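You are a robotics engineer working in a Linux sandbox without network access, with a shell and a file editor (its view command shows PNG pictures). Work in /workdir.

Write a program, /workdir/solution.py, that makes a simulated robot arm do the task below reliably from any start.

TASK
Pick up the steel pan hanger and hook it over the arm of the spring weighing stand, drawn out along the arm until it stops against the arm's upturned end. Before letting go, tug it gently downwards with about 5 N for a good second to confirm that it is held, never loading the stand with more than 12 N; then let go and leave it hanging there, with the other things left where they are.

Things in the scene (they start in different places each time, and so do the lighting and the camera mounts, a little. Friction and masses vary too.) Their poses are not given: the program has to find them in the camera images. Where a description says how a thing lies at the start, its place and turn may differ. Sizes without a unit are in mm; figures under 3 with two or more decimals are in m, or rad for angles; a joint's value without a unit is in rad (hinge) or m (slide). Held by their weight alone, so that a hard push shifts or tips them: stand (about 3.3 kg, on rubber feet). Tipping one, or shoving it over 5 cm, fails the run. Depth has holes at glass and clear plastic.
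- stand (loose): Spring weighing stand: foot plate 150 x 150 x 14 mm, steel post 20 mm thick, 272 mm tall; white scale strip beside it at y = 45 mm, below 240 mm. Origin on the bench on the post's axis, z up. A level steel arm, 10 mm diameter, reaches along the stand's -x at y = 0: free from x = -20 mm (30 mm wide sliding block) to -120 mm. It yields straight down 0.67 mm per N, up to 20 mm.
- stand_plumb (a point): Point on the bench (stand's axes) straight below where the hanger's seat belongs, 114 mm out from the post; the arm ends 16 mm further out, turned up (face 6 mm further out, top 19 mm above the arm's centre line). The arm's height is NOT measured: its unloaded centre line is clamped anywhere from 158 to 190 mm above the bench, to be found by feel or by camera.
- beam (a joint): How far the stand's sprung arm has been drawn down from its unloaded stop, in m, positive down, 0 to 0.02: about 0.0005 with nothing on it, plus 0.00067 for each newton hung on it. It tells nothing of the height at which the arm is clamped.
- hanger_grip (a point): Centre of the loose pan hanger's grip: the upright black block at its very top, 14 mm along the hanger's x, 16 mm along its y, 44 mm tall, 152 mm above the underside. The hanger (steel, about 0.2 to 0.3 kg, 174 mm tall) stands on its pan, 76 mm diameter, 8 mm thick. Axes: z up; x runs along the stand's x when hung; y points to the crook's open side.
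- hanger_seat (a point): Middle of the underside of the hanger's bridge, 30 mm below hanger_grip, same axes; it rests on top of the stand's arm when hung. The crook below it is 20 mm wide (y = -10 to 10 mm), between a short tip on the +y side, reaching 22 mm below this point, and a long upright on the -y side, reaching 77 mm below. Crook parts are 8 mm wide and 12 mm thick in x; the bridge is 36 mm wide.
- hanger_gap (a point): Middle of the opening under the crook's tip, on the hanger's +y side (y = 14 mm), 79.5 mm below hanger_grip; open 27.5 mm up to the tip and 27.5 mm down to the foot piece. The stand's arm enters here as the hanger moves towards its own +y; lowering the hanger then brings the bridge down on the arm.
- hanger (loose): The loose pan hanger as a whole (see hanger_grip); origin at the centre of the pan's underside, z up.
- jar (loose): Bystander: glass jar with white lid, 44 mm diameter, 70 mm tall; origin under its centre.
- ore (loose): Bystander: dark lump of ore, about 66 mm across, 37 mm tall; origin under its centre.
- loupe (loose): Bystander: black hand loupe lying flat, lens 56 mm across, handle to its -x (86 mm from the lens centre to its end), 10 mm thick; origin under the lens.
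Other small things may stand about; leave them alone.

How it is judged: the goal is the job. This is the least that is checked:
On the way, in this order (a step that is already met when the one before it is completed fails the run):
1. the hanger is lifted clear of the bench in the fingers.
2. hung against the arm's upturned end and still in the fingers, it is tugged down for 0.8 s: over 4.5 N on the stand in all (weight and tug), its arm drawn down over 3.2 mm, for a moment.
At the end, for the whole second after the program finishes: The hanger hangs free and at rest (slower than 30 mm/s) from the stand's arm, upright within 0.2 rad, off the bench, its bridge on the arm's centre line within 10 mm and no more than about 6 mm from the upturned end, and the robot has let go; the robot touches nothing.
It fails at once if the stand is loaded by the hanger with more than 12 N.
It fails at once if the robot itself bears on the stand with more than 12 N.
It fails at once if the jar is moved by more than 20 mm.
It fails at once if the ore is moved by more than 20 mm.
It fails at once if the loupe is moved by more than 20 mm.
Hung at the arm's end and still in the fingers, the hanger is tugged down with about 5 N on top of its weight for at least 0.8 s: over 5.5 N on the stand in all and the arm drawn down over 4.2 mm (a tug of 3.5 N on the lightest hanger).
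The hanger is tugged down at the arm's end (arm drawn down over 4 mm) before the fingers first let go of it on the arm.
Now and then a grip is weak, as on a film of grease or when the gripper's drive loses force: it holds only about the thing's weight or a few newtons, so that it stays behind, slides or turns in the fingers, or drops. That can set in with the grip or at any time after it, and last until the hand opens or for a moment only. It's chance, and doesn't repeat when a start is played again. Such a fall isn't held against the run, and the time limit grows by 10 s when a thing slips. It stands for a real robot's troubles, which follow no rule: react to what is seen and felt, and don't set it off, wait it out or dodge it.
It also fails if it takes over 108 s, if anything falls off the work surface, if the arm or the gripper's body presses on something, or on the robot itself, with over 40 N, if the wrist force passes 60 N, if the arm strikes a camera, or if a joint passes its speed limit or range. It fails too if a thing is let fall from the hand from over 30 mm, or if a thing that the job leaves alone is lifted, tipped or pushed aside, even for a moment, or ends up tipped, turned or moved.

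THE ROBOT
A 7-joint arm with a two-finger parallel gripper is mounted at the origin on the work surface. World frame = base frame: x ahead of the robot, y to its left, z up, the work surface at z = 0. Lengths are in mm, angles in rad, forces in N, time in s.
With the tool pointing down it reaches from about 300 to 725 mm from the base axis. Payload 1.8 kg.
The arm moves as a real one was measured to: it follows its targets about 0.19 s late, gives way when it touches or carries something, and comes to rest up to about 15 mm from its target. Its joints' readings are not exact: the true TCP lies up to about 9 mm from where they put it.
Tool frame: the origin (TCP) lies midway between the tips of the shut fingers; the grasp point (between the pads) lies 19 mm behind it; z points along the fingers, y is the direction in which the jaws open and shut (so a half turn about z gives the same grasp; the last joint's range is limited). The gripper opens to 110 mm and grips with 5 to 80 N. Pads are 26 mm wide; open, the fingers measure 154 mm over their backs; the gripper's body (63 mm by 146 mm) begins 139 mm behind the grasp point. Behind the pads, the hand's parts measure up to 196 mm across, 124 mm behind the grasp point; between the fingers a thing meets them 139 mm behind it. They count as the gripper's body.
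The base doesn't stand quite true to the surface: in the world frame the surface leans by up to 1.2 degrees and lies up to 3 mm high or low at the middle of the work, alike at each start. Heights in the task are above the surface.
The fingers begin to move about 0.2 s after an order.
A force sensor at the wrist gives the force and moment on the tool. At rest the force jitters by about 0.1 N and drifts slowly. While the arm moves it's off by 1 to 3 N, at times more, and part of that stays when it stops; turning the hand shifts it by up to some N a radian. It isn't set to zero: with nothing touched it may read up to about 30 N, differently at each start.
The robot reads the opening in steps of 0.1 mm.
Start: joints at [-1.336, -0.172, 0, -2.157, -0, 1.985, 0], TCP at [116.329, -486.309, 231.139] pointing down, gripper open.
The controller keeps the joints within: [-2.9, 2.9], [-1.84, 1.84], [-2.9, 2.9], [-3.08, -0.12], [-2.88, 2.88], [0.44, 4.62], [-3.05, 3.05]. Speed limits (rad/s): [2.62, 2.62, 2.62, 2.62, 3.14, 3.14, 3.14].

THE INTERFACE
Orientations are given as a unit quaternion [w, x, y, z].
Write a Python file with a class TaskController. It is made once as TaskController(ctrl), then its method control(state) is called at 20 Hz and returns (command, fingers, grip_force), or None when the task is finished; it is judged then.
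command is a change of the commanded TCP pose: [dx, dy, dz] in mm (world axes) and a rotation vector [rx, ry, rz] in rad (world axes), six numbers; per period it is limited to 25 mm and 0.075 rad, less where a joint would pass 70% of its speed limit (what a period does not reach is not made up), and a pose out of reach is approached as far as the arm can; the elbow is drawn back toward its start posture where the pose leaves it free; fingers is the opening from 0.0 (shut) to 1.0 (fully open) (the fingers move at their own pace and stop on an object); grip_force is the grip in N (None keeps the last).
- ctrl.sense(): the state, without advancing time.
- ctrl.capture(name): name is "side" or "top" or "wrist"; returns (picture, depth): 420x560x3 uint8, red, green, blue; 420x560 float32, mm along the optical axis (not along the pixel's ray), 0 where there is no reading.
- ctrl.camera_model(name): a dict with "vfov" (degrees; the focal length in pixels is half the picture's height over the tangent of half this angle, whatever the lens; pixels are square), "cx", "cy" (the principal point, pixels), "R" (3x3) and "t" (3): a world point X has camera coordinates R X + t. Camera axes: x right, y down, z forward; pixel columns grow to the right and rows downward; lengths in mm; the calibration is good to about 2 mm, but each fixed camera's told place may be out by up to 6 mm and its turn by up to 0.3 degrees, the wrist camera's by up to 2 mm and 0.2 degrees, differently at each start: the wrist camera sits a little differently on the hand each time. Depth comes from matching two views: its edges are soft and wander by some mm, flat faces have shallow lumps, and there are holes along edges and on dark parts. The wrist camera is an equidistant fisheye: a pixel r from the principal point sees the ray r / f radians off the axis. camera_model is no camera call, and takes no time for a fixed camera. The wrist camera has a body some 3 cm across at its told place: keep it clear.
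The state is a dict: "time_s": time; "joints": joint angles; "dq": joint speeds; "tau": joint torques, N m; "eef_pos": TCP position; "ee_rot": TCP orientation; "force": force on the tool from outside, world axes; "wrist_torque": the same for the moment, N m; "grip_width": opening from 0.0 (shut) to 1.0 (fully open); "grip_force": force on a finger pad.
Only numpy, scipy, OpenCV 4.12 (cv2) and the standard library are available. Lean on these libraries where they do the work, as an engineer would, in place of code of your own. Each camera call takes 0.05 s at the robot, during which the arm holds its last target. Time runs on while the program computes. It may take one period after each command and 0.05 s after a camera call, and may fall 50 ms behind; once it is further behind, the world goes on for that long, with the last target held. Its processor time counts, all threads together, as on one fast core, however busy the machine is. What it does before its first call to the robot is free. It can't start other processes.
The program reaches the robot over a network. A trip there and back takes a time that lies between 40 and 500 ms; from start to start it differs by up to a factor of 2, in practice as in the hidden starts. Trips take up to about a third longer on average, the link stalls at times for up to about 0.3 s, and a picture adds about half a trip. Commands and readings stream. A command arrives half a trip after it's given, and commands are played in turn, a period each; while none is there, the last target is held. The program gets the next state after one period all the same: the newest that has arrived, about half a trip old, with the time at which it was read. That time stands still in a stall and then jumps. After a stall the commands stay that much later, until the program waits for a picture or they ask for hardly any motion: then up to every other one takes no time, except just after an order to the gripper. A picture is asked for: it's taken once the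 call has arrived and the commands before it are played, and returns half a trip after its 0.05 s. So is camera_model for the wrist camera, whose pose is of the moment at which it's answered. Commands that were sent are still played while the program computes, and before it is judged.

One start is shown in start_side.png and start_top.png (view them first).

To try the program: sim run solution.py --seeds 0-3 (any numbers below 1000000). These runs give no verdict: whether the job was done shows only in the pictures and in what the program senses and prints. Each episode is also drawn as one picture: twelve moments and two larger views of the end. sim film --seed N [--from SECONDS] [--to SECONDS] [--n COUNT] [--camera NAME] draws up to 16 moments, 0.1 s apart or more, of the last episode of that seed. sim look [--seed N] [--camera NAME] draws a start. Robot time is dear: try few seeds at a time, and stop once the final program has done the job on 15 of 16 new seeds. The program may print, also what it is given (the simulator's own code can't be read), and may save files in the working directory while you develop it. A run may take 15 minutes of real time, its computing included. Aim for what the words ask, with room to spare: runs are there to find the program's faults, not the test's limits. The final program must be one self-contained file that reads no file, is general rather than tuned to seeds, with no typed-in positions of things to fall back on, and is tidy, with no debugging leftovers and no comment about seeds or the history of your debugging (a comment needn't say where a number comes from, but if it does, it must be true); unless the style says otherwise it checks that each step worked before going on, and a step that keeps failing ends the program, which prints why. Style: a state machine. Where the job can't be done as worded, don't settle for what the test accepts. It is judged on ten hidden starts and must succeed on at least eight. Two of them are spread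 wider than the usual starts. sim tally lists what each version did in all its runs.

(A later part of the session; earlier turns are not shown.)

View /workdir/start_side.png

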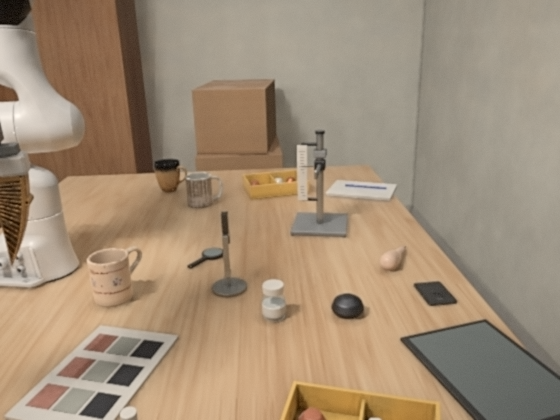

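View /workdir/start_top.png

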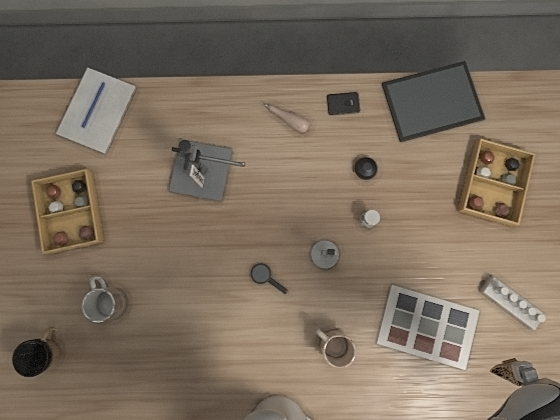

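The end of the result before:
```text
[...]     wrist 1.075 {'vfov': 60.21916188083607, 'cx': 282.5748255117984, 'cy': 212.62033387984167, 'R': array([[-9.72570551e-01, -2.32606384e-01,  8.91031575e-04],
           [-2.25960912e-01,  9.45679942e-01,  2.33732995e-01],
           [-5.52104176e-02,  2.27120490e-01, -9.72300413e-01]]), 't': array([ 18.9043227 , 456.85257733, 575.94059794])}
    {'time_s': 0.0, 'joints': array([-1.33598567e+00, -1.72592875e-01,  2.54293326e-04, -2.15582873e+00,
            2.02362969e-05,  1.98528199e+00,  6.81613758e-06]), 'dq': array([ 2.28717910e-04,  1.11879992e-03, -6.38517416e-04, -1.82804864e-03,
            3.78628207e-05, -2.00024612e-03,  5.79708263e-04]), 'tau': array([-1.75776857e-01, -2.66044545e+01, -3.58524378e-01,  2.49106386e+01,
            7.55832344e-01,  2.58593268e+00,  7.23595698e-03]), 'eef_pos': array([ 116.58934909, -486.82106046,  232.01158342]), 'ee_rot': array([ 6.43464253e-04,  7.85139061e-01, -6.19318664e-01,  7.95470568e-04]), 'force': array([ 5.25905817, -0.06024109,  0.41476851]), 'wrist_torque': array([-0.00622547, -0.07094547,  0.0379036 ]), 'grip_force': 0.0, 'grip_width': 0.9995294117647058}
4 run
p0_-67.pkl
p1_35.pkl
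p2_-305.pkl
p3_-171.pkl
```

```bash
cd /workdir; cat > u.py <<'E'
import numpy as np,cv2,pickle,glob
from scipy.spatial.transform import Rotation as Rot
np.set_printoptions(precision=3,suppress=True,linewidth=160)
def rays(m,fish):
    f=210/np.tan(np.radians(m['vfov']/2));v,u=np.mgrid[:420,:560]
    x=(u-m['cx'])/f;y=(v-m['cy'])/f
    if fish:
        r=np.hypot(x,y)+1e-9;k=np.tan(r)/r;x=x*k;y=y*k
    return np.dstack([x,y,np.ones_like(x)])
def cloud(d,m,fish): return (rays(m,fish)*d[...,None]-m['t'])@m['R']
def cm(z,lo,hi,ok):
    c=cv2.applyColorMap(np.clip((z-lo)/(hi-lo)*255,0,255).astype(np.uint8),cv2.COLORMAP_TURBO);c[~ok]=0;return c
E
python3 -c "
from u import *
d=pickle.load(open('data/p3_-171.pkl','rb'))
rows=[]
for n in ['top','side','wrist']:
    (im,D),m=d[n];P=cloud(D,m,n=='wrist');print(n,-m['R'].T@m['t'])
    rows.append(np.hstack([im[...,::-1],cm(P[...,2],-20,280,D>0),cm(P[...,2],-20,30,D>0)]))
cv2.imwrite('m.png',np.vstack(rows))
st=d['st'];q=st['ee_rot'];R=Rot.from_quat(q,scalar_first=True).as_matrix();print(R)
print(R.T@(-m['R'].T@m['t']-st['eef_pos']),R.T@m['R'].T)
"
```

View /workdir/m.png

```text
top [ 386.375  -25.838 1259.969]
side [  505.478 -1101.832   493.657]
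wrist [ 153.414 -558.447  453.189]
[[ 0.233 -0.973  0.   ]
 [-0.973 -0.233 -0.002]
 [ 0.002  0.    -1.   ]]
[  78.689  -19.125 -221.015] [[-0.    -0.972 -0.236]
 [ 1.    -0.     0.001]
 [-0.001 -0.236  0.972]]
```

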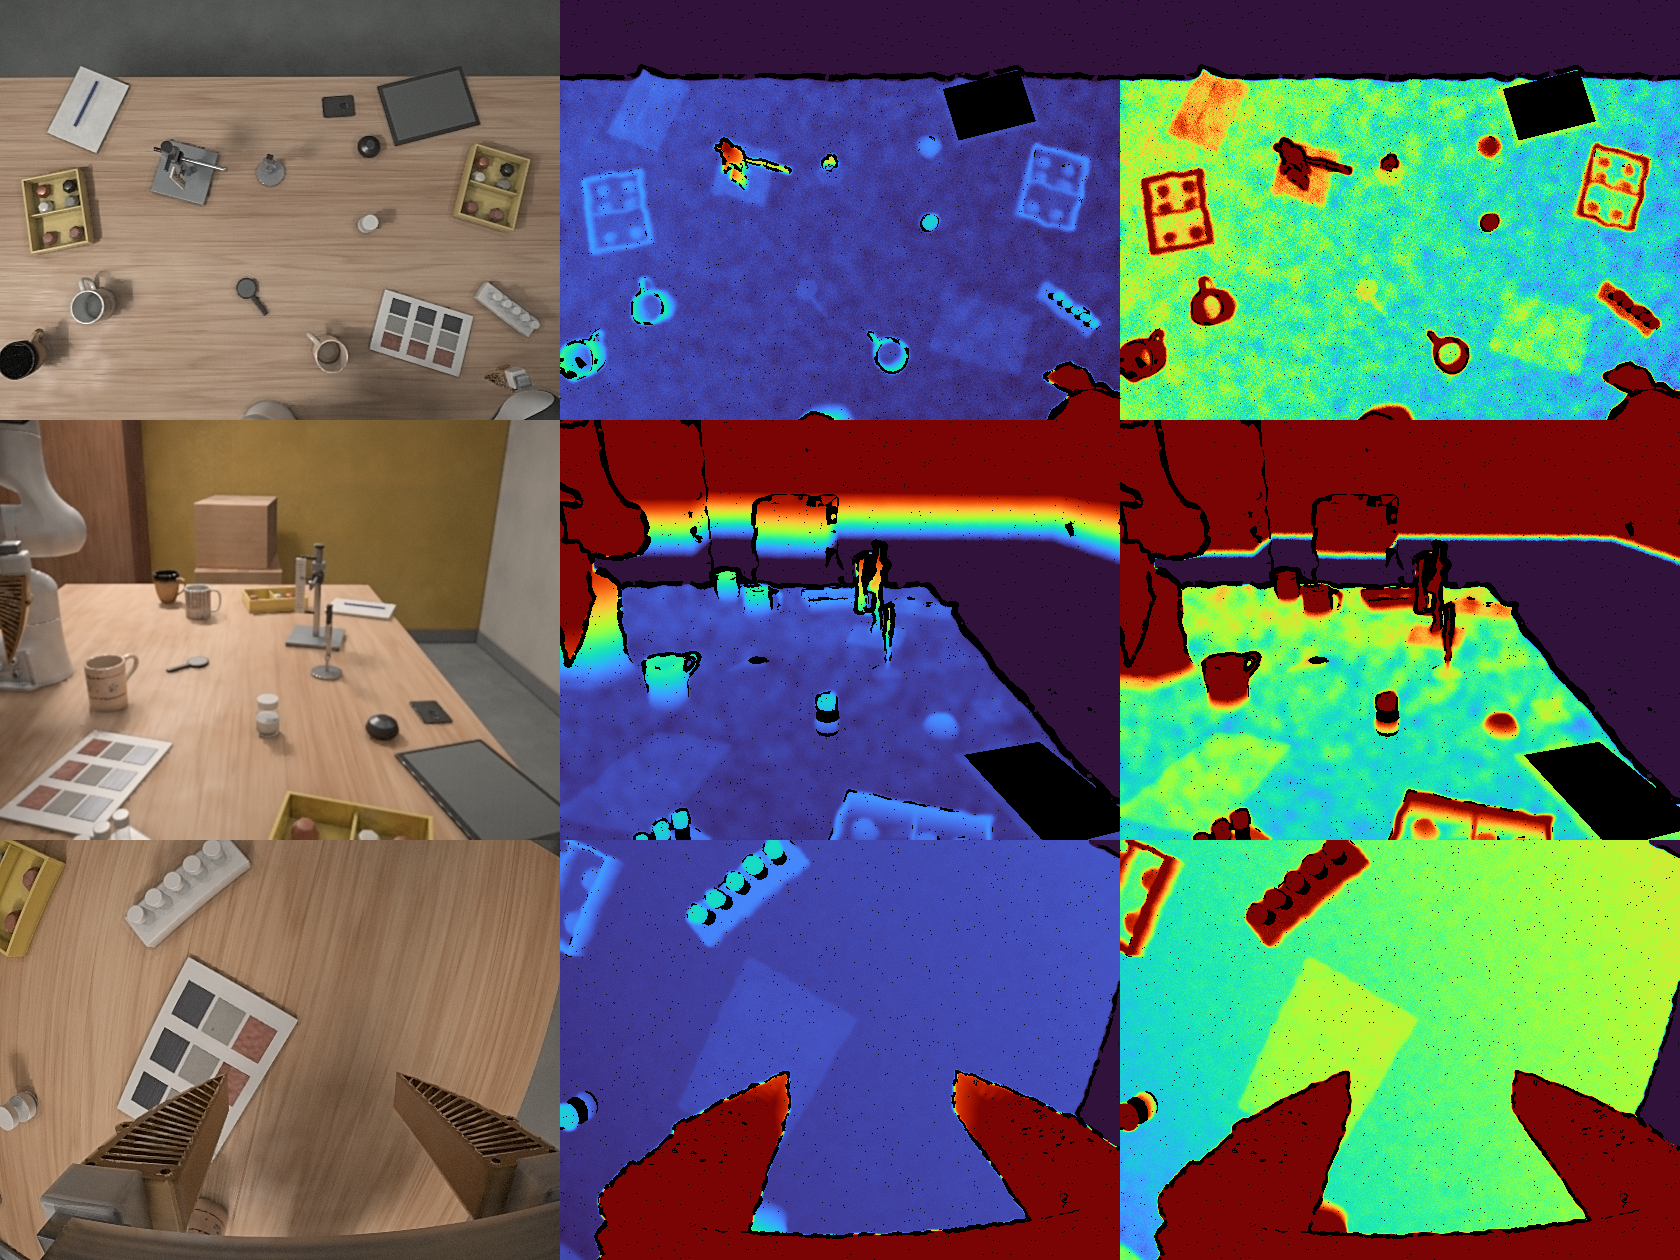

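```bash
cd /workdir; cat > t1.py <<'E'
from u import *
from scipy import ndimage as ni
for f in sorted(glob.glob('data/p*.pkl')):
    d=pickle.load(open(f,'rb'))
    for n in ['top','side']:
        (im,D),m=d[n];P=cloud(D,m,False)[D>0]
        r=np.hypot(P[:,0],P[:,1]);P=P[(r>250)&(r<800)&(P[:,0]>200)&(abs(P[:,1])<450)]
        B=P[abs(P[:,2])<25]
        for th in (25,8,4,4):
            A=np.c_[B[:,:2]-[500,0],np.ones(len(B))];c=np.linalg.lstsq(A,B[:,2],rcond=None)[0];B=B[abs(A@c-B[:,2])<th]
        h=P[:,2]-np.c_[P[:,:2]-[500,0],np.ones(len(P))]@c
        print(f,n,c*[57,57,1])
        Q=np.c_[P[:,:2],h][(h>125)&(h<320)]
        g=np.zeros((200,200),bool);ij=((Q[:,:2]+[0,500])/5).astype(int);g[tuple(ij.T)]=1
        L,k=ni.label(ni.binary_dilation(g,iterations=2));l=L[tuple(ij.T)]
        for i in range(1,k+1):
            q=Q[l==i];print('   ',len(q),np.median(q,0),np.percentile(q[:,2],[10,90,100]),np.ptp(q[:,:2],axis=0))
E
python3 t1.py
```

```text
data/p0_-67.pkl top [ 0.094  0.114 -2.215]
    43 [481.366 -68.633 148.752] [128.451 167.472 172.634] [27.183 12.772]
    385 [633.77  127.744 197.425] [135.311 260.929 275.1  ] [ 73.471 167.657]
data/p0_-67.pkl side [-0.01   0.063 -5.547]
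    6 [ 203.171 -444.975  314.342] [299.173 317.346 318.777] [ 6.254 15.763]
    79 [485.733 -57.941 140.598] [128.256 158.998 166.274] [ 8.867 45.38 ]
    533 [605.106 129.135 179.097] [139.937 224.386 263.074] [ 78.235 115.291]
    4 [618.99  228.139 132.71 ] [128.267 134.898 135.334] [0.747 6.515]
    2 [651.56   51.901 159.454] [157.59  161.318 161.784] [1.168 7.229]
    4 [664.202 262.701 170.75 ] [166.32  175.627 175.895] [ 6.583 27.687]
    1 [673.617 345.206 154.872] [154.872 154.872 154.872] [0. 0.]
    1 [676.781 322.715 151.467] [151.467 151.467 151.467] [0. 0.]
    2 [686.669 395.037 133.434] [129.947 136.921 137.793] [ 4.536 15.054]
data/p1_35.pkl top [ 0.036  0.581 -0.626]
    3 [ 201.629 -449.41   312.569] [311.201 315.533 316.274] [2.473 2.947]
    53 [ 447.471 -331.379  151.415] [131.196 165.465 170.852] [14.384 32.402]
    280 [598.068 145.528 214.193] [142.373 263.75  272.044] [75.38  70.113]
    34 [642.214  52.926 134.283] [127.9   143.025 150.018] [15.24  40.278]
data/p1_35.pkl side [-0.141  0.286 -2.444]
    10 [ 204.127 -445.595  310.585] [304.191 317.097 318.709] [ 5.604 14.673]
    241 [ 455.643 -345.424  145.33 ] [128.966 165.45  169.997] [19.43  57.342]
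    560 [592.149 134.432 178.288] [137.148 223.615 265.804] [ 95.037 212.44 ]
    2 [571.182 239.005 128.655] [127.9   129.41  129.599] [0.23  3.322]
data/p2_-305.pkl top [0.233 0.308 6.249]
    243 [505.83   93.712 196.193] [144.338 267.217 276.509] [ 84.63  101.166]
    21 [488.08   -3.988 142.502] [133.972 150.328 152.736] [ 6.143 14.773]
    42 [ 512.807 -251.308  144.888] [129.013 161.235 168.057] [18.835 16.508]
data/p2_-305.pkl side [0.19  0.398 0.32 ]
    12 [ 204.334 -440.47   311.997] [305.691 315.339 318.307] [ 8.268 18.558]
    638 [493.26  107.071 179.125] [138.623 223.301 267.897] [ 86.881 337.672]
    1 [444.458 300.858 157.027] [157.027 157.027 157.027] [0. 0.]
    1 [443.13  334.521 150.744] [150.744 150.744 150.744] [0. 0.]
    2 [475.657 391.859 155.088] [150.063 160.112 161.369] [ 3.338 12.731]
    1 [473.11  443.273 133.756] [133.756 133.756 133.756] [0. 0.]
    203 [ 516.759 -245.648  150.675] [129.891 169.071 175.284] [18.803 52.508]
    1 [ 512.273 -170.782  146.278] [146.278 146.278 146.278] [0. 0.]
    3 [ 516.79  -135.442  133.273] [127.982 136.586 137.414] [ 3.708 25.289]
    1 [521.285 315.625 216.9  ] [216.9 216.9 216.9] [0. 0.]
    1 [521.774 350.619 205.91 ] [205.91 205.91 205.91] [0. 0.]
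    1 [522.362 392.68  193.118] [193.118 193.118 193.118] [0. 0.]
data/p3_-171.pkl top [ 0.098  0.356 -1.225]
    604 [660.498 210.811 197.863] [145.495 261.149 276.975] [ 78.48  164.765]
    44 [670.028  -7.94  150.554] [133.157 166.049 170.909] [19.756 22.31 ]
data/p3_-171.pkl side [-0.27   0.493  0.206]
    4 [ 202.461 -442.959  315.119] [312.557 317.925 318.598] [1.364 3.887]
    362 [657.689 219.102 182.924] [136.561 222.371 262.565] [ 62.811 188.799]
    5 [624.152 386.713 155.167] [149.618 162.346 163.524] [ 1.251 13.606]
    4 [665.972 357.35  139.326] [134.243 142.409 143.253] [ 9.361 21.339]
    23 [670.358   4.025 139.979] [127.649 157.162 159.497] [ 4.808 33.813]
    2 [675.726 406.997 136.605] [136.328 136.882 136.951] [ 1.044 10.178]
```

```bash
cd /workdir; cat > probe2.py <<'E'
import numpy as np, pickle, os
from scipy.spatial.transform import Rotation as Rot
from scipy import ndimage as ni
def cloud(D,m):
    f=210/np.tan(np.radians(m['vfov']/2));v,u=np.mgrid[:420,:560]
    return (np.dstack([(u-m['cx'])/f,(v-m['cy'])/f,np.ones(D.shape)])[D>0]*D[D>0][:,None]-m['t'])@m['R']
def down(yaw,tilt=0): return Rot.from_euler('z',yaw)*Rot.from_euler('x',np.pi)*Rot.from_euler('y',tilt)
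class TaskController:
    def __init__(s,c): s.c=c;s.g=s.run();s.log=[];s.pics=[];s.f=1.0
    def control(s,st):
        s.st=st
        try: u=next(s.g)
        except StopIteration:
            k=len([f for f in os.listdir('/workdir/data') if f.startswith('q')])
            pickle.dump((s.log,s.pics),open(f'/workdir/data/q{int(s.id)}.pkl','wb'));return None
        s.log.append((st,s.p.copy(),s.R.as_quat()))
        return u,s.f,40
    def move(s,p,R,v=250,w=1.0):
        p0,R0=s.p.copy(),s.R;rv=(R*R0.inv()).as_rotvec()
        n=int(max(np.linalg.norm(p-p0)/v,np.linalg.norm(rv)/w,.3)*1.57*20)
        for i in range(1,n+1):
            a=.5-.5*np.cos(np.pi*i/n);q=p0+a*(p-p0);Q=Rot.from_rotvec(a*rv)*R0
            u=np.r_[q-s.p,(Q*s.R.inv()).as_rotvec()];s.p,s.R=q,Q;yield u
    def wait(s,n):
        for i in range(n): yield np.zeros(6)
    def snap(s,tag):
        yield from s.wait(20)
        s.pics.append((tag,s.c.capture('wrist'),s.c.camera_model('wrist'),s.c.sense()))
    def run(s):
        s.p=s.st['eef_pos'].copy();s.R=Rot.from_quat(s.st['ee_rot'],scalar_first=True)
        (im,D),m=s.c.capture('top'),s.c.camera_model('top');s.id=abs(m['t'][0]*10)
        s.pics.append(('top',(im,D),m,s.st))
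        P=cloud(D,m);r=np.hypot(P[:,0],P[:,1]);P=P[(r>250)&(r<800)&(P[:,0]>280)&(abs(P[:,1])<450)]
        st=np.median(P[(P[:,2]>255)&(P[:,2]<300)],0)
        Q=P[(P[:,2]>140)&(P[:,2]<190)&(np.linalg.norm(P[:,:2]-st[:2],axis=1)>160)];h=np.median(Q,0);print(st,h)
        yield from s.move(np.r_[h[:2],240],down(0));yield from s.snap('above')
        yield from s.move(np.r_[h[:2]+[20,0],190],down(0,-.45));yield from s.snap('tilt')
        yield from s.move(np.r_[h[:2]+[0,20],190],down(1.5,-.45));yield from s.snap('tilt90')
        yield from s.move(np.r_[h[:2],200],down(1.5));yield from s.snap('above90')
        yield from s.move(np.r_[h[:2],290],down(1.5));s.f=.15
        yield from s.move(np.r_[st[:2]+[40,-130],290],down(1.5));yield from s.snap('stand')
        yield from s.move(np.r_[st[:2]+[40,-130],235],down(1.5));yield from s.snap('stand2')
        for d in ([5,0,0],[-5,0,0],[0,5,0],[0,-5,0],[0,0,5],[0,0,-5]):
            yield from s.move(s.p+2*np.array(d),s.R,v=10);yield from s.wait(15)
E
sim run probe2.py --seeds 0-2; ls data pics
```

```text
seed 0: ran (34.95 s)
  peaks (forces smoothed over 0.04 s; joint_speed as a share of its limit): {'wrist_N': 7.06, 'joint_speed': 0.48}
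  printed:
    [668.34439717 215.92855073 270.35125502] [668.71265492  -8.95971326 156.14103341]
seed 1: ran (35.05 s)
  peaks (forces smoothed over 0.04 s; joint_speed as a share of its limit): {'wrist_N': 2.11, 'joint_speed': 0.46}
  printed:
    [600.09974641 151.58590228 265.28802325] [ 447.49668159 -329.76828339  153.91806598]
seed 2: ran (34.01 s)
  peaks (forces smoothed over 0.04 s; joint_speed as a share of its limit): {'wrist_N': 2.21, 'joint_speed': 0.51}
  printed:
    [507.99568827  98.93269938 272.04373871] [ 512.80742174 -251.15327373  157.57403823]
seed 0 drawn, picture: /workdir/pics/film_7_0.png
seed 1 drawn, picture: /workdir/pics/film_7_1.png
seed 2 drawn, picture: /workdir/pics/film_7_2.png
3 run
data:
p0_-67.pkl
p1_35.pkl
p2_-305.pkl
p3_-171.pkl
q171.pkl
q305.pkl
q35.pkl

pics:
film_7_0.png
film_7_1.png
film_7_2.png
look_1.png
look_2.png
look_3.png
look_4.png
look_5.png
look_6.png
look_7.png
```

```bash
cd /workdir; cat > t2.py <<'E'
from u import *
import sys
for k in ['171','35']:
    log,pics=pickle.load(open(f'data/q{k}.pkl','rb'))
    a=[];b=[]
    for tag,(im,D),m,st in pics[1:]:
        P=cloud(D,m,True);a.append(im[...,::-1]);b.append(cm(P[...,2],-20,280,D>0))
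    cv2.imwrite(f'm{k}.png',np.vstack([np.hstack(a[:3]),np.hstack(b[:3]),np.hstack(a[3:]),np.hstack(b[3:])]))
log,pics=pickle.load(open(f'data/q171.pkl','rb'))
for i,(st,p,q) in enumerate(log):
    if i%4==0: print('%.2f'%st['time_s'],p.round(1),(st['eef_pos']-p).round(1),np.degrees((Rot.from_quat(st['ee_rot'],scalar_first=True)*Rot.from_quat(q).inv()).as_rotvec()).round(1),(st['force']-log[0][0]['force']).round(1))
E
python3 t2.py
```

View /workdir/m171.png

View /workdir/m35.png

```text
0.00 [ 116.7 -486.7  232. ] [-0.2 -0.1 -0. ] [-0. -0. -0.] [0. 0. 0.]
0.47 [ 120.7 -483.3  232.1] [-4.1 -3.5 -0.1] [ 0.  -0.  -0.6] [-0.1 -0.   0.1]
0.67 [ 129.8 -475.4  232.2] [-13.1 -11.4  -0.2] [-0.  -0.  -1.8] [-0.3  0.   0.1]
0.84 [ 143.9 -463.2  232.4] [-25.1 -23.1  -0.4] [-0.   0.  -3.5] [-0.4 -0.2  0. ]
1.07 [ 162.8 -446.8  232.7] [-34.3 -36.6  -0.9] [-0.   0.1 -5. ] [-0.5  0.2  0.1]
1.27 [ 186.  -426.7  233. ] [-44.  -48.2  -2.1] [ 0.   0.3 -6.4] [-0.5 -0.2 -0.2]
1.45 [ 213.2 -403.2  233.4] [-55.6 -59.2  -2.3] [-0.   0.6 -7.9] [-0.7 -0.8 -0.2]
1.63 [ 243.8 -376.7  233.9] [-66.3 -69.2  -2. ] [-0.2  0.7 -9.3] [-0.6 -0.2  0.5]
1.83 [ 277.2 -347.8  234.3] [-72.9 -76.   -2. ] [ -0.4   0.7 -10.4] [-0.9  0.  -0.2]
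2.07 [ 312.8 -317.   234.9] [-72.5 -76.7  -1.9] [ -0.5   0.5 -10.4] [-0.9 -0.6 -0.4]
2.25 [ 349.9 -284.9  235.4] [-78.8 -82.5  -2. ] [ -0.6   0.4 -11.2] [-1.  -0.1  0.4]
2.44 [ 387.9 -252.   235.9] [-83.9 -86.7  -1.9] [ -0.7   0.2 -11.7] [-1.5  0.5 -0.7]
2.67 [ 425.9 -219.1  236.5] [-83.8 -81.   -3.5] [ -0.7   0.2 -11.2] [-1.6 -0.2 -0.4]
2.85 [ 463.3 -186.7  237. ] [-91.4 -80.   -3.1] [ -1.    0.2 -11.7] [-1.8 -0.8  0.2]
3.07 [ 499.4 -155.5  237.6] [-89.  -74.2  -0.4] [ -1.3  -0.2 -11. ] [-2.3  0.1  0.2]
3.27 [ 533.4 -126.1  238. ] [-85.3 -68.9   0. ] [ -0.8  -0.6 -10.7] [-2.  -0.5  0.5]
3.44 [564.8 -98.9 238.5] [-83.5 -65.5  -0.1] [ -0.1  -1.  -10.7] [-2.5 -0.5  0.5]
3.67 [592.8 -74.6 238.9] [-71.1 -55.8  -0.1] [ 0.1 -1.4 -9.2] [-2.9 -0.8 -0.3]
3.87 [617.1 -53.6 239.3] [-62.9 -49.   -0.4] [ 0.3 -1.6 -8.1] [-2.3 -0.6 -0.4]
4.06 [637.1 -36.3 239.5] [-55.6 -42.2  -0.3] [ 0.4 -1.5 -7. ] [-2.7 -1.2  0.7]
4.26 [652.4 -23.1 239.8] [-45.6 -32.5  -0.2] [ 0.5 -1.3 -5.6] [-2.6 -1.7  0.3]
4.45 [662.8 -14.1 239.9] [-35.2 -22.7  -0.2] [ 0.7 -1.2 -4.4] [-2.6 -0.8 -0.5]
4.67 [668.1  -9.5 240. ] [-21.7 -11.5  -0.5] [ 0.7 -1.1 -3.1] [-2.9 -1.8 -0.5]
4.87 [668.7  -9.  240. ] [-9.6 -1.8 -0.9] [ 0.8 -1.  -2. ] [-2.9 -1.6  0.1]
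5.07 [668.7  -9.  240. ] [-1.5  3.8 -1.3] [ 0.8 -1.  -1.2] [-2.9 -1.6 -0.4]
5.27 [668.7  -9.  240. ] [ 2.   3.5 -1.6] [ 0.5 -1.  -0.9] [-2.9 -1.8 -0. ]
5.47 [668.7  -9.  240. ] [ 2.8  0.9 -1.5] [ 0.1 -1.  -0.8] [-3.3 -1.5 -0. ]
5.67 [668.7  -9.  240. ] [ 3.3 -1.  -1.6] [-0.3 -1.  -0.7] [-3.  -1.5  0.2]
6.45 [669.7  -9.  237.5] [ 3.  -3.2  0.3] [-0.9 -2.3 -0.6] [-3.2 -1.3 -0.2]
6.64 [676.5  -9.  220.6] [-3.8 -3.3 17.3] [ -0.9 -11.   -0.5] [-3.  -1.5 -0. ]
6.85 [684.9  -9.  199.4] [-17.8  -3.9  38.3] [ -1.1 -20.4  -0.5] [-3.2 -1.7  0.6]
7.04 [688.7  -9.  190. ] [-32.3  -1.7  44.5] [ -0.7 -19.1  -0.5] [-3.1 -1.9  3.1]
7.23 [688.7  -9.  190. ] [-48.4   3.7   9.9] [ 0.1 -9.8 -0.2] [-2.6 -0.3  1.8]
7.43 [688.7  -9.  190. ] [-58.9   1.2 -39.5] [-0.3 -2.4  0. ] [-4.2 -1.  -5.6]
7.62 [688.7  -9.  190. ] [-18.2  -4.5 -10. ] [-0.6 -8.9 -0.6] [-2.3 -1.8  0.5]
7.84 [688.7  -9.  190. ] [-8.5 -4.  26.8] [ -0.4 -12.2  -0.8] [-3.2 -1.6  2.5]
8.04 [688.7  -9.  190. ] [-9.  -2.8 23.2] [ -0.5 -11.9  -0.7] [-3.3 -1.3  0.5]
8.82 [688.4  -8.6 190. ] [-9.2 -3.4 18.7] [ -0.3 -11.5  -2.2] [-3.4 -1.5  0.6]
8.99 [687.3  -7.6 190. ] [-8.2 -4.4 18.7] [  0.1 -11.5  -6.6] [-3.2 -1.6  0.9]
9.21 [685.7  -5.9 190. ] [-6.6 -5.3 18.6] [  1.1 -11.5 -12.6] [-3.5 -2.3  0.7]
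9.41 [683.5  -3.8 190. ] [-4.5 -3.3 16.7] [  3.  -11.1 -18.4] [-3.6 -2.1  1.1]
9.60 [681.   -1.3 190. ] [-0.  -0.3 15. ] [  5.4 -10.7 -23.4] [-2.7 -2.6  1.3]
9.82 [678.4   1.4 190. ] [ 2.3 -0.2 15.8] [  7.   -9.9 -27.3] [-3.1 -2.4  0.5]
10.01 [675.7   4.  190. ] [ 5.8 -2.5 16.1] [  8.6  -8.8 -29.7] [-3.7 -2.7  0.1]
10.21 [673.3   6.4 190. ] [ 7.9 -2.5 16. ] [  9.9  -7.3 -29.2] [-3.7 -3.2  0.4]
10.41 [671.3   8.5 190. ] [ 8.1 -0.9 16.5] [ 11.   -5.5 -26.7] [-3.5 -3.6  0.8]
10.62 [669.8  10.  190. ] [ 6.4  0.5 17. ] [ 11.7  -3.7 -21.9] [-2.5 -4.8  0.6]
10.82 [668.9  10.8 190. ] [ 3.4  1.6 17.2] [ 12.   -2.3 -16.2] [-2.7 -5.3  0.6]
11.01 [668.7  11.  190. ] [-0.3  2.6 17.3] [12.  -1.3 -9.7] [-2.2 -5.1  0.5]
11.20 [668.7  11.  190. ] [-4.1  3.4 17.3] [12.1 -0.6 -4.7] [-2.4 -4.8  0.3]
11.39 [668.7  11.  190. ] [-7.4  4.5 17.3] [12.1 -0.2 -2.1] [-2.1 -5.2  0.7]
11.60 [668.7  11.  190. ] [-9.1  4.3 17.4] [12.  -0.1 -1.5] [-2.1 -5.1  0.6]
11.81 [668.7  11.  190. ] [-9.   3.  17.3] [11.8 -0.1 -1.3] [-1.8 -5.2  0.6]
11.98 [668.7  10.8 190.1] [-8.8  2.4 17.2] [11.2 -0.1 -1.2] [-1.5 -5.2  0.6]
12.81 [668.7   5.4 192.8] [-8.2  5.8 15.1] [ 3.8  0.4 -1.1] [-1.6 -4.7  0.6]
13.01 [668.7  -3.3 197.2] [-7.6 13.8 10.9] [-7.3  1.2 -0.9] [-1.6 -5.   0.6]
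13.22 [668.7  -8.7 199.9] [-5.8 20.6  8.1] [-9.1  1.5 -0.4] [-2.  -3.4  0.1]
13.41 [668.7  -9.  200. ] [-6.5  7.8 12.4] [-0.1  1.2 -0.5] [-1.3 -4.8 -0. ]
13.62 [668.7  -9.  200. ] [ -7.5 -13.4  18. ] [ 8.1  0.2 -0.9] [-2.5 -7.3 -0.7]
13.80 [668.7  -9.  200. ] [ -7.9 -14.4  17.6] [10.   0.  -0.8] [-2.2 -6.4 -0.3]
14.02 [668.7  -9.  200. ] [-8.1 -4.6 17.4] [10.4  0.1 -0.2] [-2.  -4.7 -0.4]
14.22 [668.7  -9.  200. ] [-8.  -3.5 17.4] [10.4  0.1 -0.1] [-2.  -5.1 -0.5]
14.99 [668.7  -9.  215.5] [-8.  -3.3  1.9] [10.4  0.1 -0.1] [-1.7 -5.1 -0.5]
15.19 [668.7  -9.  263.7] [ -8.   -3.3 -46.3] [10.4  0.1 -0.1] [-1.9 -5.  -0.6]
15.37 [668.7  -9.  290. ] [ -7.3  -3.3 -69.4] [10.4 -0.1 -0. ] [-2.1 -5.3 -2.4]
15.58 [678.6  14.8 290. ] [-17.5 -25.9 -33.2] [10.5 -0.7  0.5] [-1.7 -5.9 -1.4]
15.78 [698.4  62.2 290. ] [-37.9 -73.   13.3] [10.6 -1.5  0.7] [-1.6 -5.   1.6]
15.99 [708.3  85.9 290. ] [-43.6 -83.6  23.9] [10.9 -2.   0.5] [-2.9 -7.   0.2]
16.18 [708.3  85.9 290. ] [-30.3 -39.1  20.9] [11.7 -1.7  0.6] [-1.9 -5.7 -0.2]
16.38 [708.3  85.9 290. ] [-16.5   3.7  18. ] [12.2 -1.5  0.9] [-1.7 -3.5 -0.9]
16.59 [708.3  85.9 290. ] [-10.3   8.7  16.5] [12.1 -1.4  0.8] [-1.8 -5.1 -1. ]
16.76 [708.3  85.9 290. ] [-9.3  5.4 18. ] [12.1 -1.5  0.6] [-2.  -5.  -0.7]
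16.99 [708.3  85.9 290. ] [-9.2  4.9 19.1] [12.1 -1.5  0.5] [-1.8 -5.2 -0.6]
17.73 [708.3  85.9 267.3] [-9.2  4.9 41.8] [12.1 -1.5  0.5] [-2.  -5.1 -0.9]
17.93 [708.3  85.9 236.7] [-9.2  4.9 72.3] [12.1 -1.5  0.5] [-1.8 -5.  -0.3]
18.15 [708.3  85.9 235. ] [-10.9   4.9  61.7] [12.1 -0.8  0.3] [-2.6 -5.1  0.4]
18.35 [708.3  85.9 235. ] [-9.6  4.7 29.6] [12.  -0.2 -0.4] [-1.4 -5.  -1.4]
18.54 [708.3  85.9 235. ] [-11.9   4.6  16.7] [12.   0.4 -0.6] [-2. -5. -1.]
18.74 [708.3  85.9 235. ] [-11.5   4.6  17.4] [12.   0.3 -0.6] [-2.  -5.1 -0.3]
18.93 [708.3  85.9 235. ] [-11.5   4.6  17.5] [12.   0.2 -0.6] [-2.  -5.  -0.5]
19.73 [708.6  85.9 235. ] [-11.7   4.6  17.5] [12.   0.2 -0.6] [-1.8 -5.  -0.4]
19.93 [709.6  85.9 235. ] [-12.7   4.6  17.5] [12.   0.2 -0.6] [-1.8 -5.  -0.5]
20.13 [711.1  85.9 235. ] [-14.3   4.6  17.5] [12.   0.2 -0.6] [-2.  -5.  -0.5]
20.33 [713.1  85.9 235. ] [-16.2   4.6  17.5] [12.   0.2 -0.6] [-1.9 -4.9 -0.5]
20.52 [715.1  85.9 235. ] [-18.2   4.6  17.5] [12.   0.2 -0.6] [-1.8 -5.  -0.4]
20.73 [716.8  85.9 235. ] [-19.9   4.6  17.6] [12.   0.2 -0.6] [-2.  -4.8 -0.7]
20.94 [717.9  85.9 235. ] [-20.3   4.6  18.8] [12.   0.1 -0.6] [-2.1 -5.3 -0.7]
21.12 [718.3  85.9 235. ] [-19.7   4.5  20. ] [12.  -0.1 -0.6] [-1.9 -4.8 -0.6]
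21.33 [718.3  85.9 235. ] [-18.2   4.5  20.6] [12.  -0.2 -0.6] [-1.7 -4.9 -0.5]
21.52 [718.3  85.9 235. ] [-17.2   4.5  20.2] [12.  -0.2 -0.6] [-2.  -4.9 -0.4]
21.73 [718.3  85.9 235. ] [-16.8   4.5  19.9] [12.  -0.2 -0.6] [-1.8 -4.9 -0.6]
21.93 [718.3  85.9 235. ] [-16.6   4.5  20.1] [12.  -0.3 -0.6] [-1.8 -4.9 -0.4]
22.13 [717.7  85.9 235. ] [-16.    4.5  20.1] [12.  -0.3 -0.6] [-1.9 -4.9 -0.5]
22.15 [716.4  85.9 235. ] [-14.7   4.5  20.1] [12.  -0.3 -0.6] [-2.1 -4.7 -0.7]
22.53 [714.6  85.9 235. ] [-12.9   4.5  20.1] [12.  -0.3 -0.6] [-1.8 -4.8 -0.7]
22.73 [712.6  85.9 235. ] [-10.8   4.5  20.1] [12.  -0.3 -0.6] [-2.  -4.9 -0.8]
22.94 [710.7  85.9 235. ] [-9.   4.5 20.1] [12.  -0.3 -0.6] [-1.8 -4.8 -0.6]
23.11 [709.2  85.9 235. ] [-7.5  4.5 20.1] [12.  -0.3 -0.6] [-1.9 -4.8 -0.6]
23.33 [708.4  85.9 235. ] [-6.7  4.5 20.1] [12.  -0.3 -0.6] [-1.9 -4.8 -0.6]
23.54 [708.3  85.9 235. ] [-6.6  4.5 20.1] [12.  -0.3 -0.6] [-2.  -4.7 -0.5]
23.74 [708.3  85.9 235. ] [-6.9  4.5 19.7] [12.  -0.2 -0.6] [-1.9 -4.9 -0.6]
23.93 [708.3  85.9 235. ] [-7.3  4.5 19.1] [12.  -0.1 -0.6] [-1.8 -4.9 -0.8]
24.06 [708.3  85.9 235. ] [-7.4  4.5 18.9] [12.  -0.1 -0.6] [-1.9 -5.  -0.8]
24.32 [708.3  86.2 235. ] [-7.4  4.3 19. ] [12.  -0.1 -0.6] [-1.8 -5.  -0.6]
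24.52 [708.3  87.1 235. ] [-7.4  3.3 18.9] [12.  -0.1 -0.6] [-1.9 -5.  -0.7]
24.72 [708.3  88.7 235. ] [-7.4  1.7 18.9] [12.  -0.1 -0.6] [-1.9 -5.  -0.8]
24.94 [708.3  90.7 235. ] [-7.4 -0.2 18.9] [12.  -0.1 -0.6] [-1.8 -5.  -0.9]
25.11 [708.3  92.7 235. ] [-7.4 -2.1 18.9] [12.  -0.1 -0.6] [-2.  -5.1 -1. ]
25.34 [708.3  94.4 235. ] [-7.7 -2.  19. ] [12.  -0.1 -0.4] [-2.2 -5.  -0.5]
25.53 [708.3  95.5 235. ] [-7.9 -1.1 19. ] [12.  -0.1 -0.3] [-2.  -5.1 -0.3]
25.72 [708.3  95.9 235. ] [-8.1  0.1 19. ] [12.  -0.1 -0.1] [-2.2 -4.8 -0.5]
25.93 [708.3  95.9 235. ] [-8.3  1.4 19. ] [12.  -0.1 -0. ] [-1.8 -5.3 -0.3]
26.13 [708.3  95.9 235. ] [-8.4  1.9 19. ] [12.  -0.1  0. ] [-1.9 -5.1 -0.5]
26.33 [708.3  95.9 235. ] [-8.4  2.  18.9] [12.  -0.1  0. ] [-1.8 -5.2 -0.4]
26.52 [708.3  95.9 235. ] [-8.4  2.  18.9] [12.  -0.1  0. ] [-1.9 -5.  -0.3]
26.74 [708.3  95.3 235. ] [-8.4  2.6 18.9] [12.  -0.1  0. ] [-1.9 -5.1 -0.4]
26.92 [708.3  94.  235. ] [-8.4  3.9 19. ] [12.  -0.1  0. ] [-1.8 -5.2 -0.4]
27.14 [708.3  92.2 235. ] [-8.4  5.7 19. ] [12.  -0.1  0. ] [-1.9 -5.3 -0.5]
27.34 [708.3  90.2 235. ] [-8.4  7.7 19. ] [12.  -0.1  0. ] [-1.8 -5.2 -0.2]
27.54 [708.3  88.3 235. ] [-8.4  9.6 19. ] [12.  -0.1  0. ] [-1.8 -5.2 -0.4]
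27.74 [708.3  86.8 235. ] [-8.3 10.4 18.9] [12.  -0.1 -0. ] [-1.9 -5.2 -0.5]
27.94 [708.3  86.  235. ] [-8.1  9.4 18.8] [11.9 -0.1 -0.2] [-2.1 -5.3 -0.5]
28.13 [708.3  85.9 235. ] [-7.9  7.8 18.6] [11.9 -0.1 -0.3] [-2.  -4.7 -0.4]
28.33 [708.3  85.9 235. ] [-7.7  6.4 18.6] [11.8 -0.1 -0.4] [-1.8 -4.8 -0.5]
28.42 [708.3  85.9 235. ] [-7.6  5.9 18.6] [11.8 -0.1 -0.4] [-2.1 -4.8 -0.2]
28.74 [708.3  85.9 235. ] [-7.5  5.2 18.6] [11.8 -0.1 -0.5] [-1.9 -5.1 -0.5]
28.93 [708.3  85.9 235.2] [-7.5  5.2 18.3] [11.8 -0.1 -0.5] [-1.7 -5.1 -0.5]
29.12 [708.3  85.9 236.2] [-7.5  5.2 17.4] [11.8 -0.1 -0.5] [-1.7 -4.9 -0.5]
29.33 [708.3  85.9 237.8] [-7.5  5.2 15.8] [11.8 -0.1 -0.5] [-1.8 -5.  -0.5]
29.53 [708.3  85.9 239.7] [-7.5  5.2 14.1] [11.8 -0.1 -0.5] [-1.9 -4.7 -0.9]
29.74 [708.3  85.9 241.7] [-7.4  5.2 13.2] [11.8 -0.2 -0.5] [-1.5 -4.7 -0.7]
29.92 [708.3  85.9 243.4] [-7.2  5.2 12.9] [11.8 -0.3 -0.5] [-1.9 -4.6 -0.7]
30.14 [708.3  85.9 244.6] [-7.   5.2 13.5] [11.8 -0.5 -0.5] [-1.9 -5.  -0.4]
30.33 [708.3  85.9 245. ] [-6.9  5.2 14.5] [11.8 -0.6 -0.5] [-1.9 -5.  -0.4]
30.54 [708.3  85.9 245. ] [-6.8  5.2 15.5] [11.8 -0.7 -0.4] [-1.7 -5.1 -0.5]
30.73 [708.3  85.9 245. ] [-6.7  5.2 15.8] [11.8 -0.7 -0.4] [-1.8 -5.1 -0.5]
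30.93 [708.3  85.9 245. ] [-6.7  5.2 16.1] [11.8 -0.7 -0.4] [-1.8 -5.1 -0.3]
31.13 [708.3  85.9 245. ] [-6.7  5.2 16.1] [11.8 -0.7 -0.4] [-1.9 -5.1 -0.5]
31.32 [708.3  85.9 244.4] [-6.7  5.2 16.7] [11.8 -0.7 -0.4] [-1.8 -5.  -0.5]
31.53 [708.3  85.9 243.1] [-6.7  5.2 18. ] [11.8 -0.7 -0.4] [-1.6 -5.1 -0.5]
31.72 [708.3  85.9 241.3] [-6.7  5.2 19.8] [11.8 -0.7 -0.4] [-1.7 -5.  -0.5]
31.82 [708.3  85.9 239.2] [-6.7  5.2 21.9] [11.8 -0.7 -0.4] [-1.6 -5.  -0.3]
32.14 [708.3  85.9 237.4] [-6.7  5.2 23.7] [11.8 -0.7 -0.4] [-1.8 -5.1 -0.4]
32.34 [708.3  85.9 235.9] [-6.7  5.2 25.2] [11.8 -0.7 -0.4] [-1.7 -5.1 -0.5]
32.52 [708.3  85.9 235.1] [-7.4  5.2 24.9] [11.8 -0.6 -0.5] [-1.7 -5.  -0.4]
32.73 [708.3  85.9 235. ] [-8.6  5.1 23.1] [11.8 -0.4 -0.5] [-1.7 -5.  -0. ]
32.94 [708.3  85.9 235. ] [-9.7  5.1 21.5] [11.8 -0.2 -0.5] [-2.1 -5.  -0.5]
33.14 [708.3  85.9 235. ] [-10.2   5.   20.8] [11.8 -0.1 -0.5] [-1.8 -4.9 -0.4]
33.33 [708.3  85.9 235. ] [-10.2   5.   20.7] [11.8 -0.1 -0.5] [-2.  -4.9 -0.4]
```

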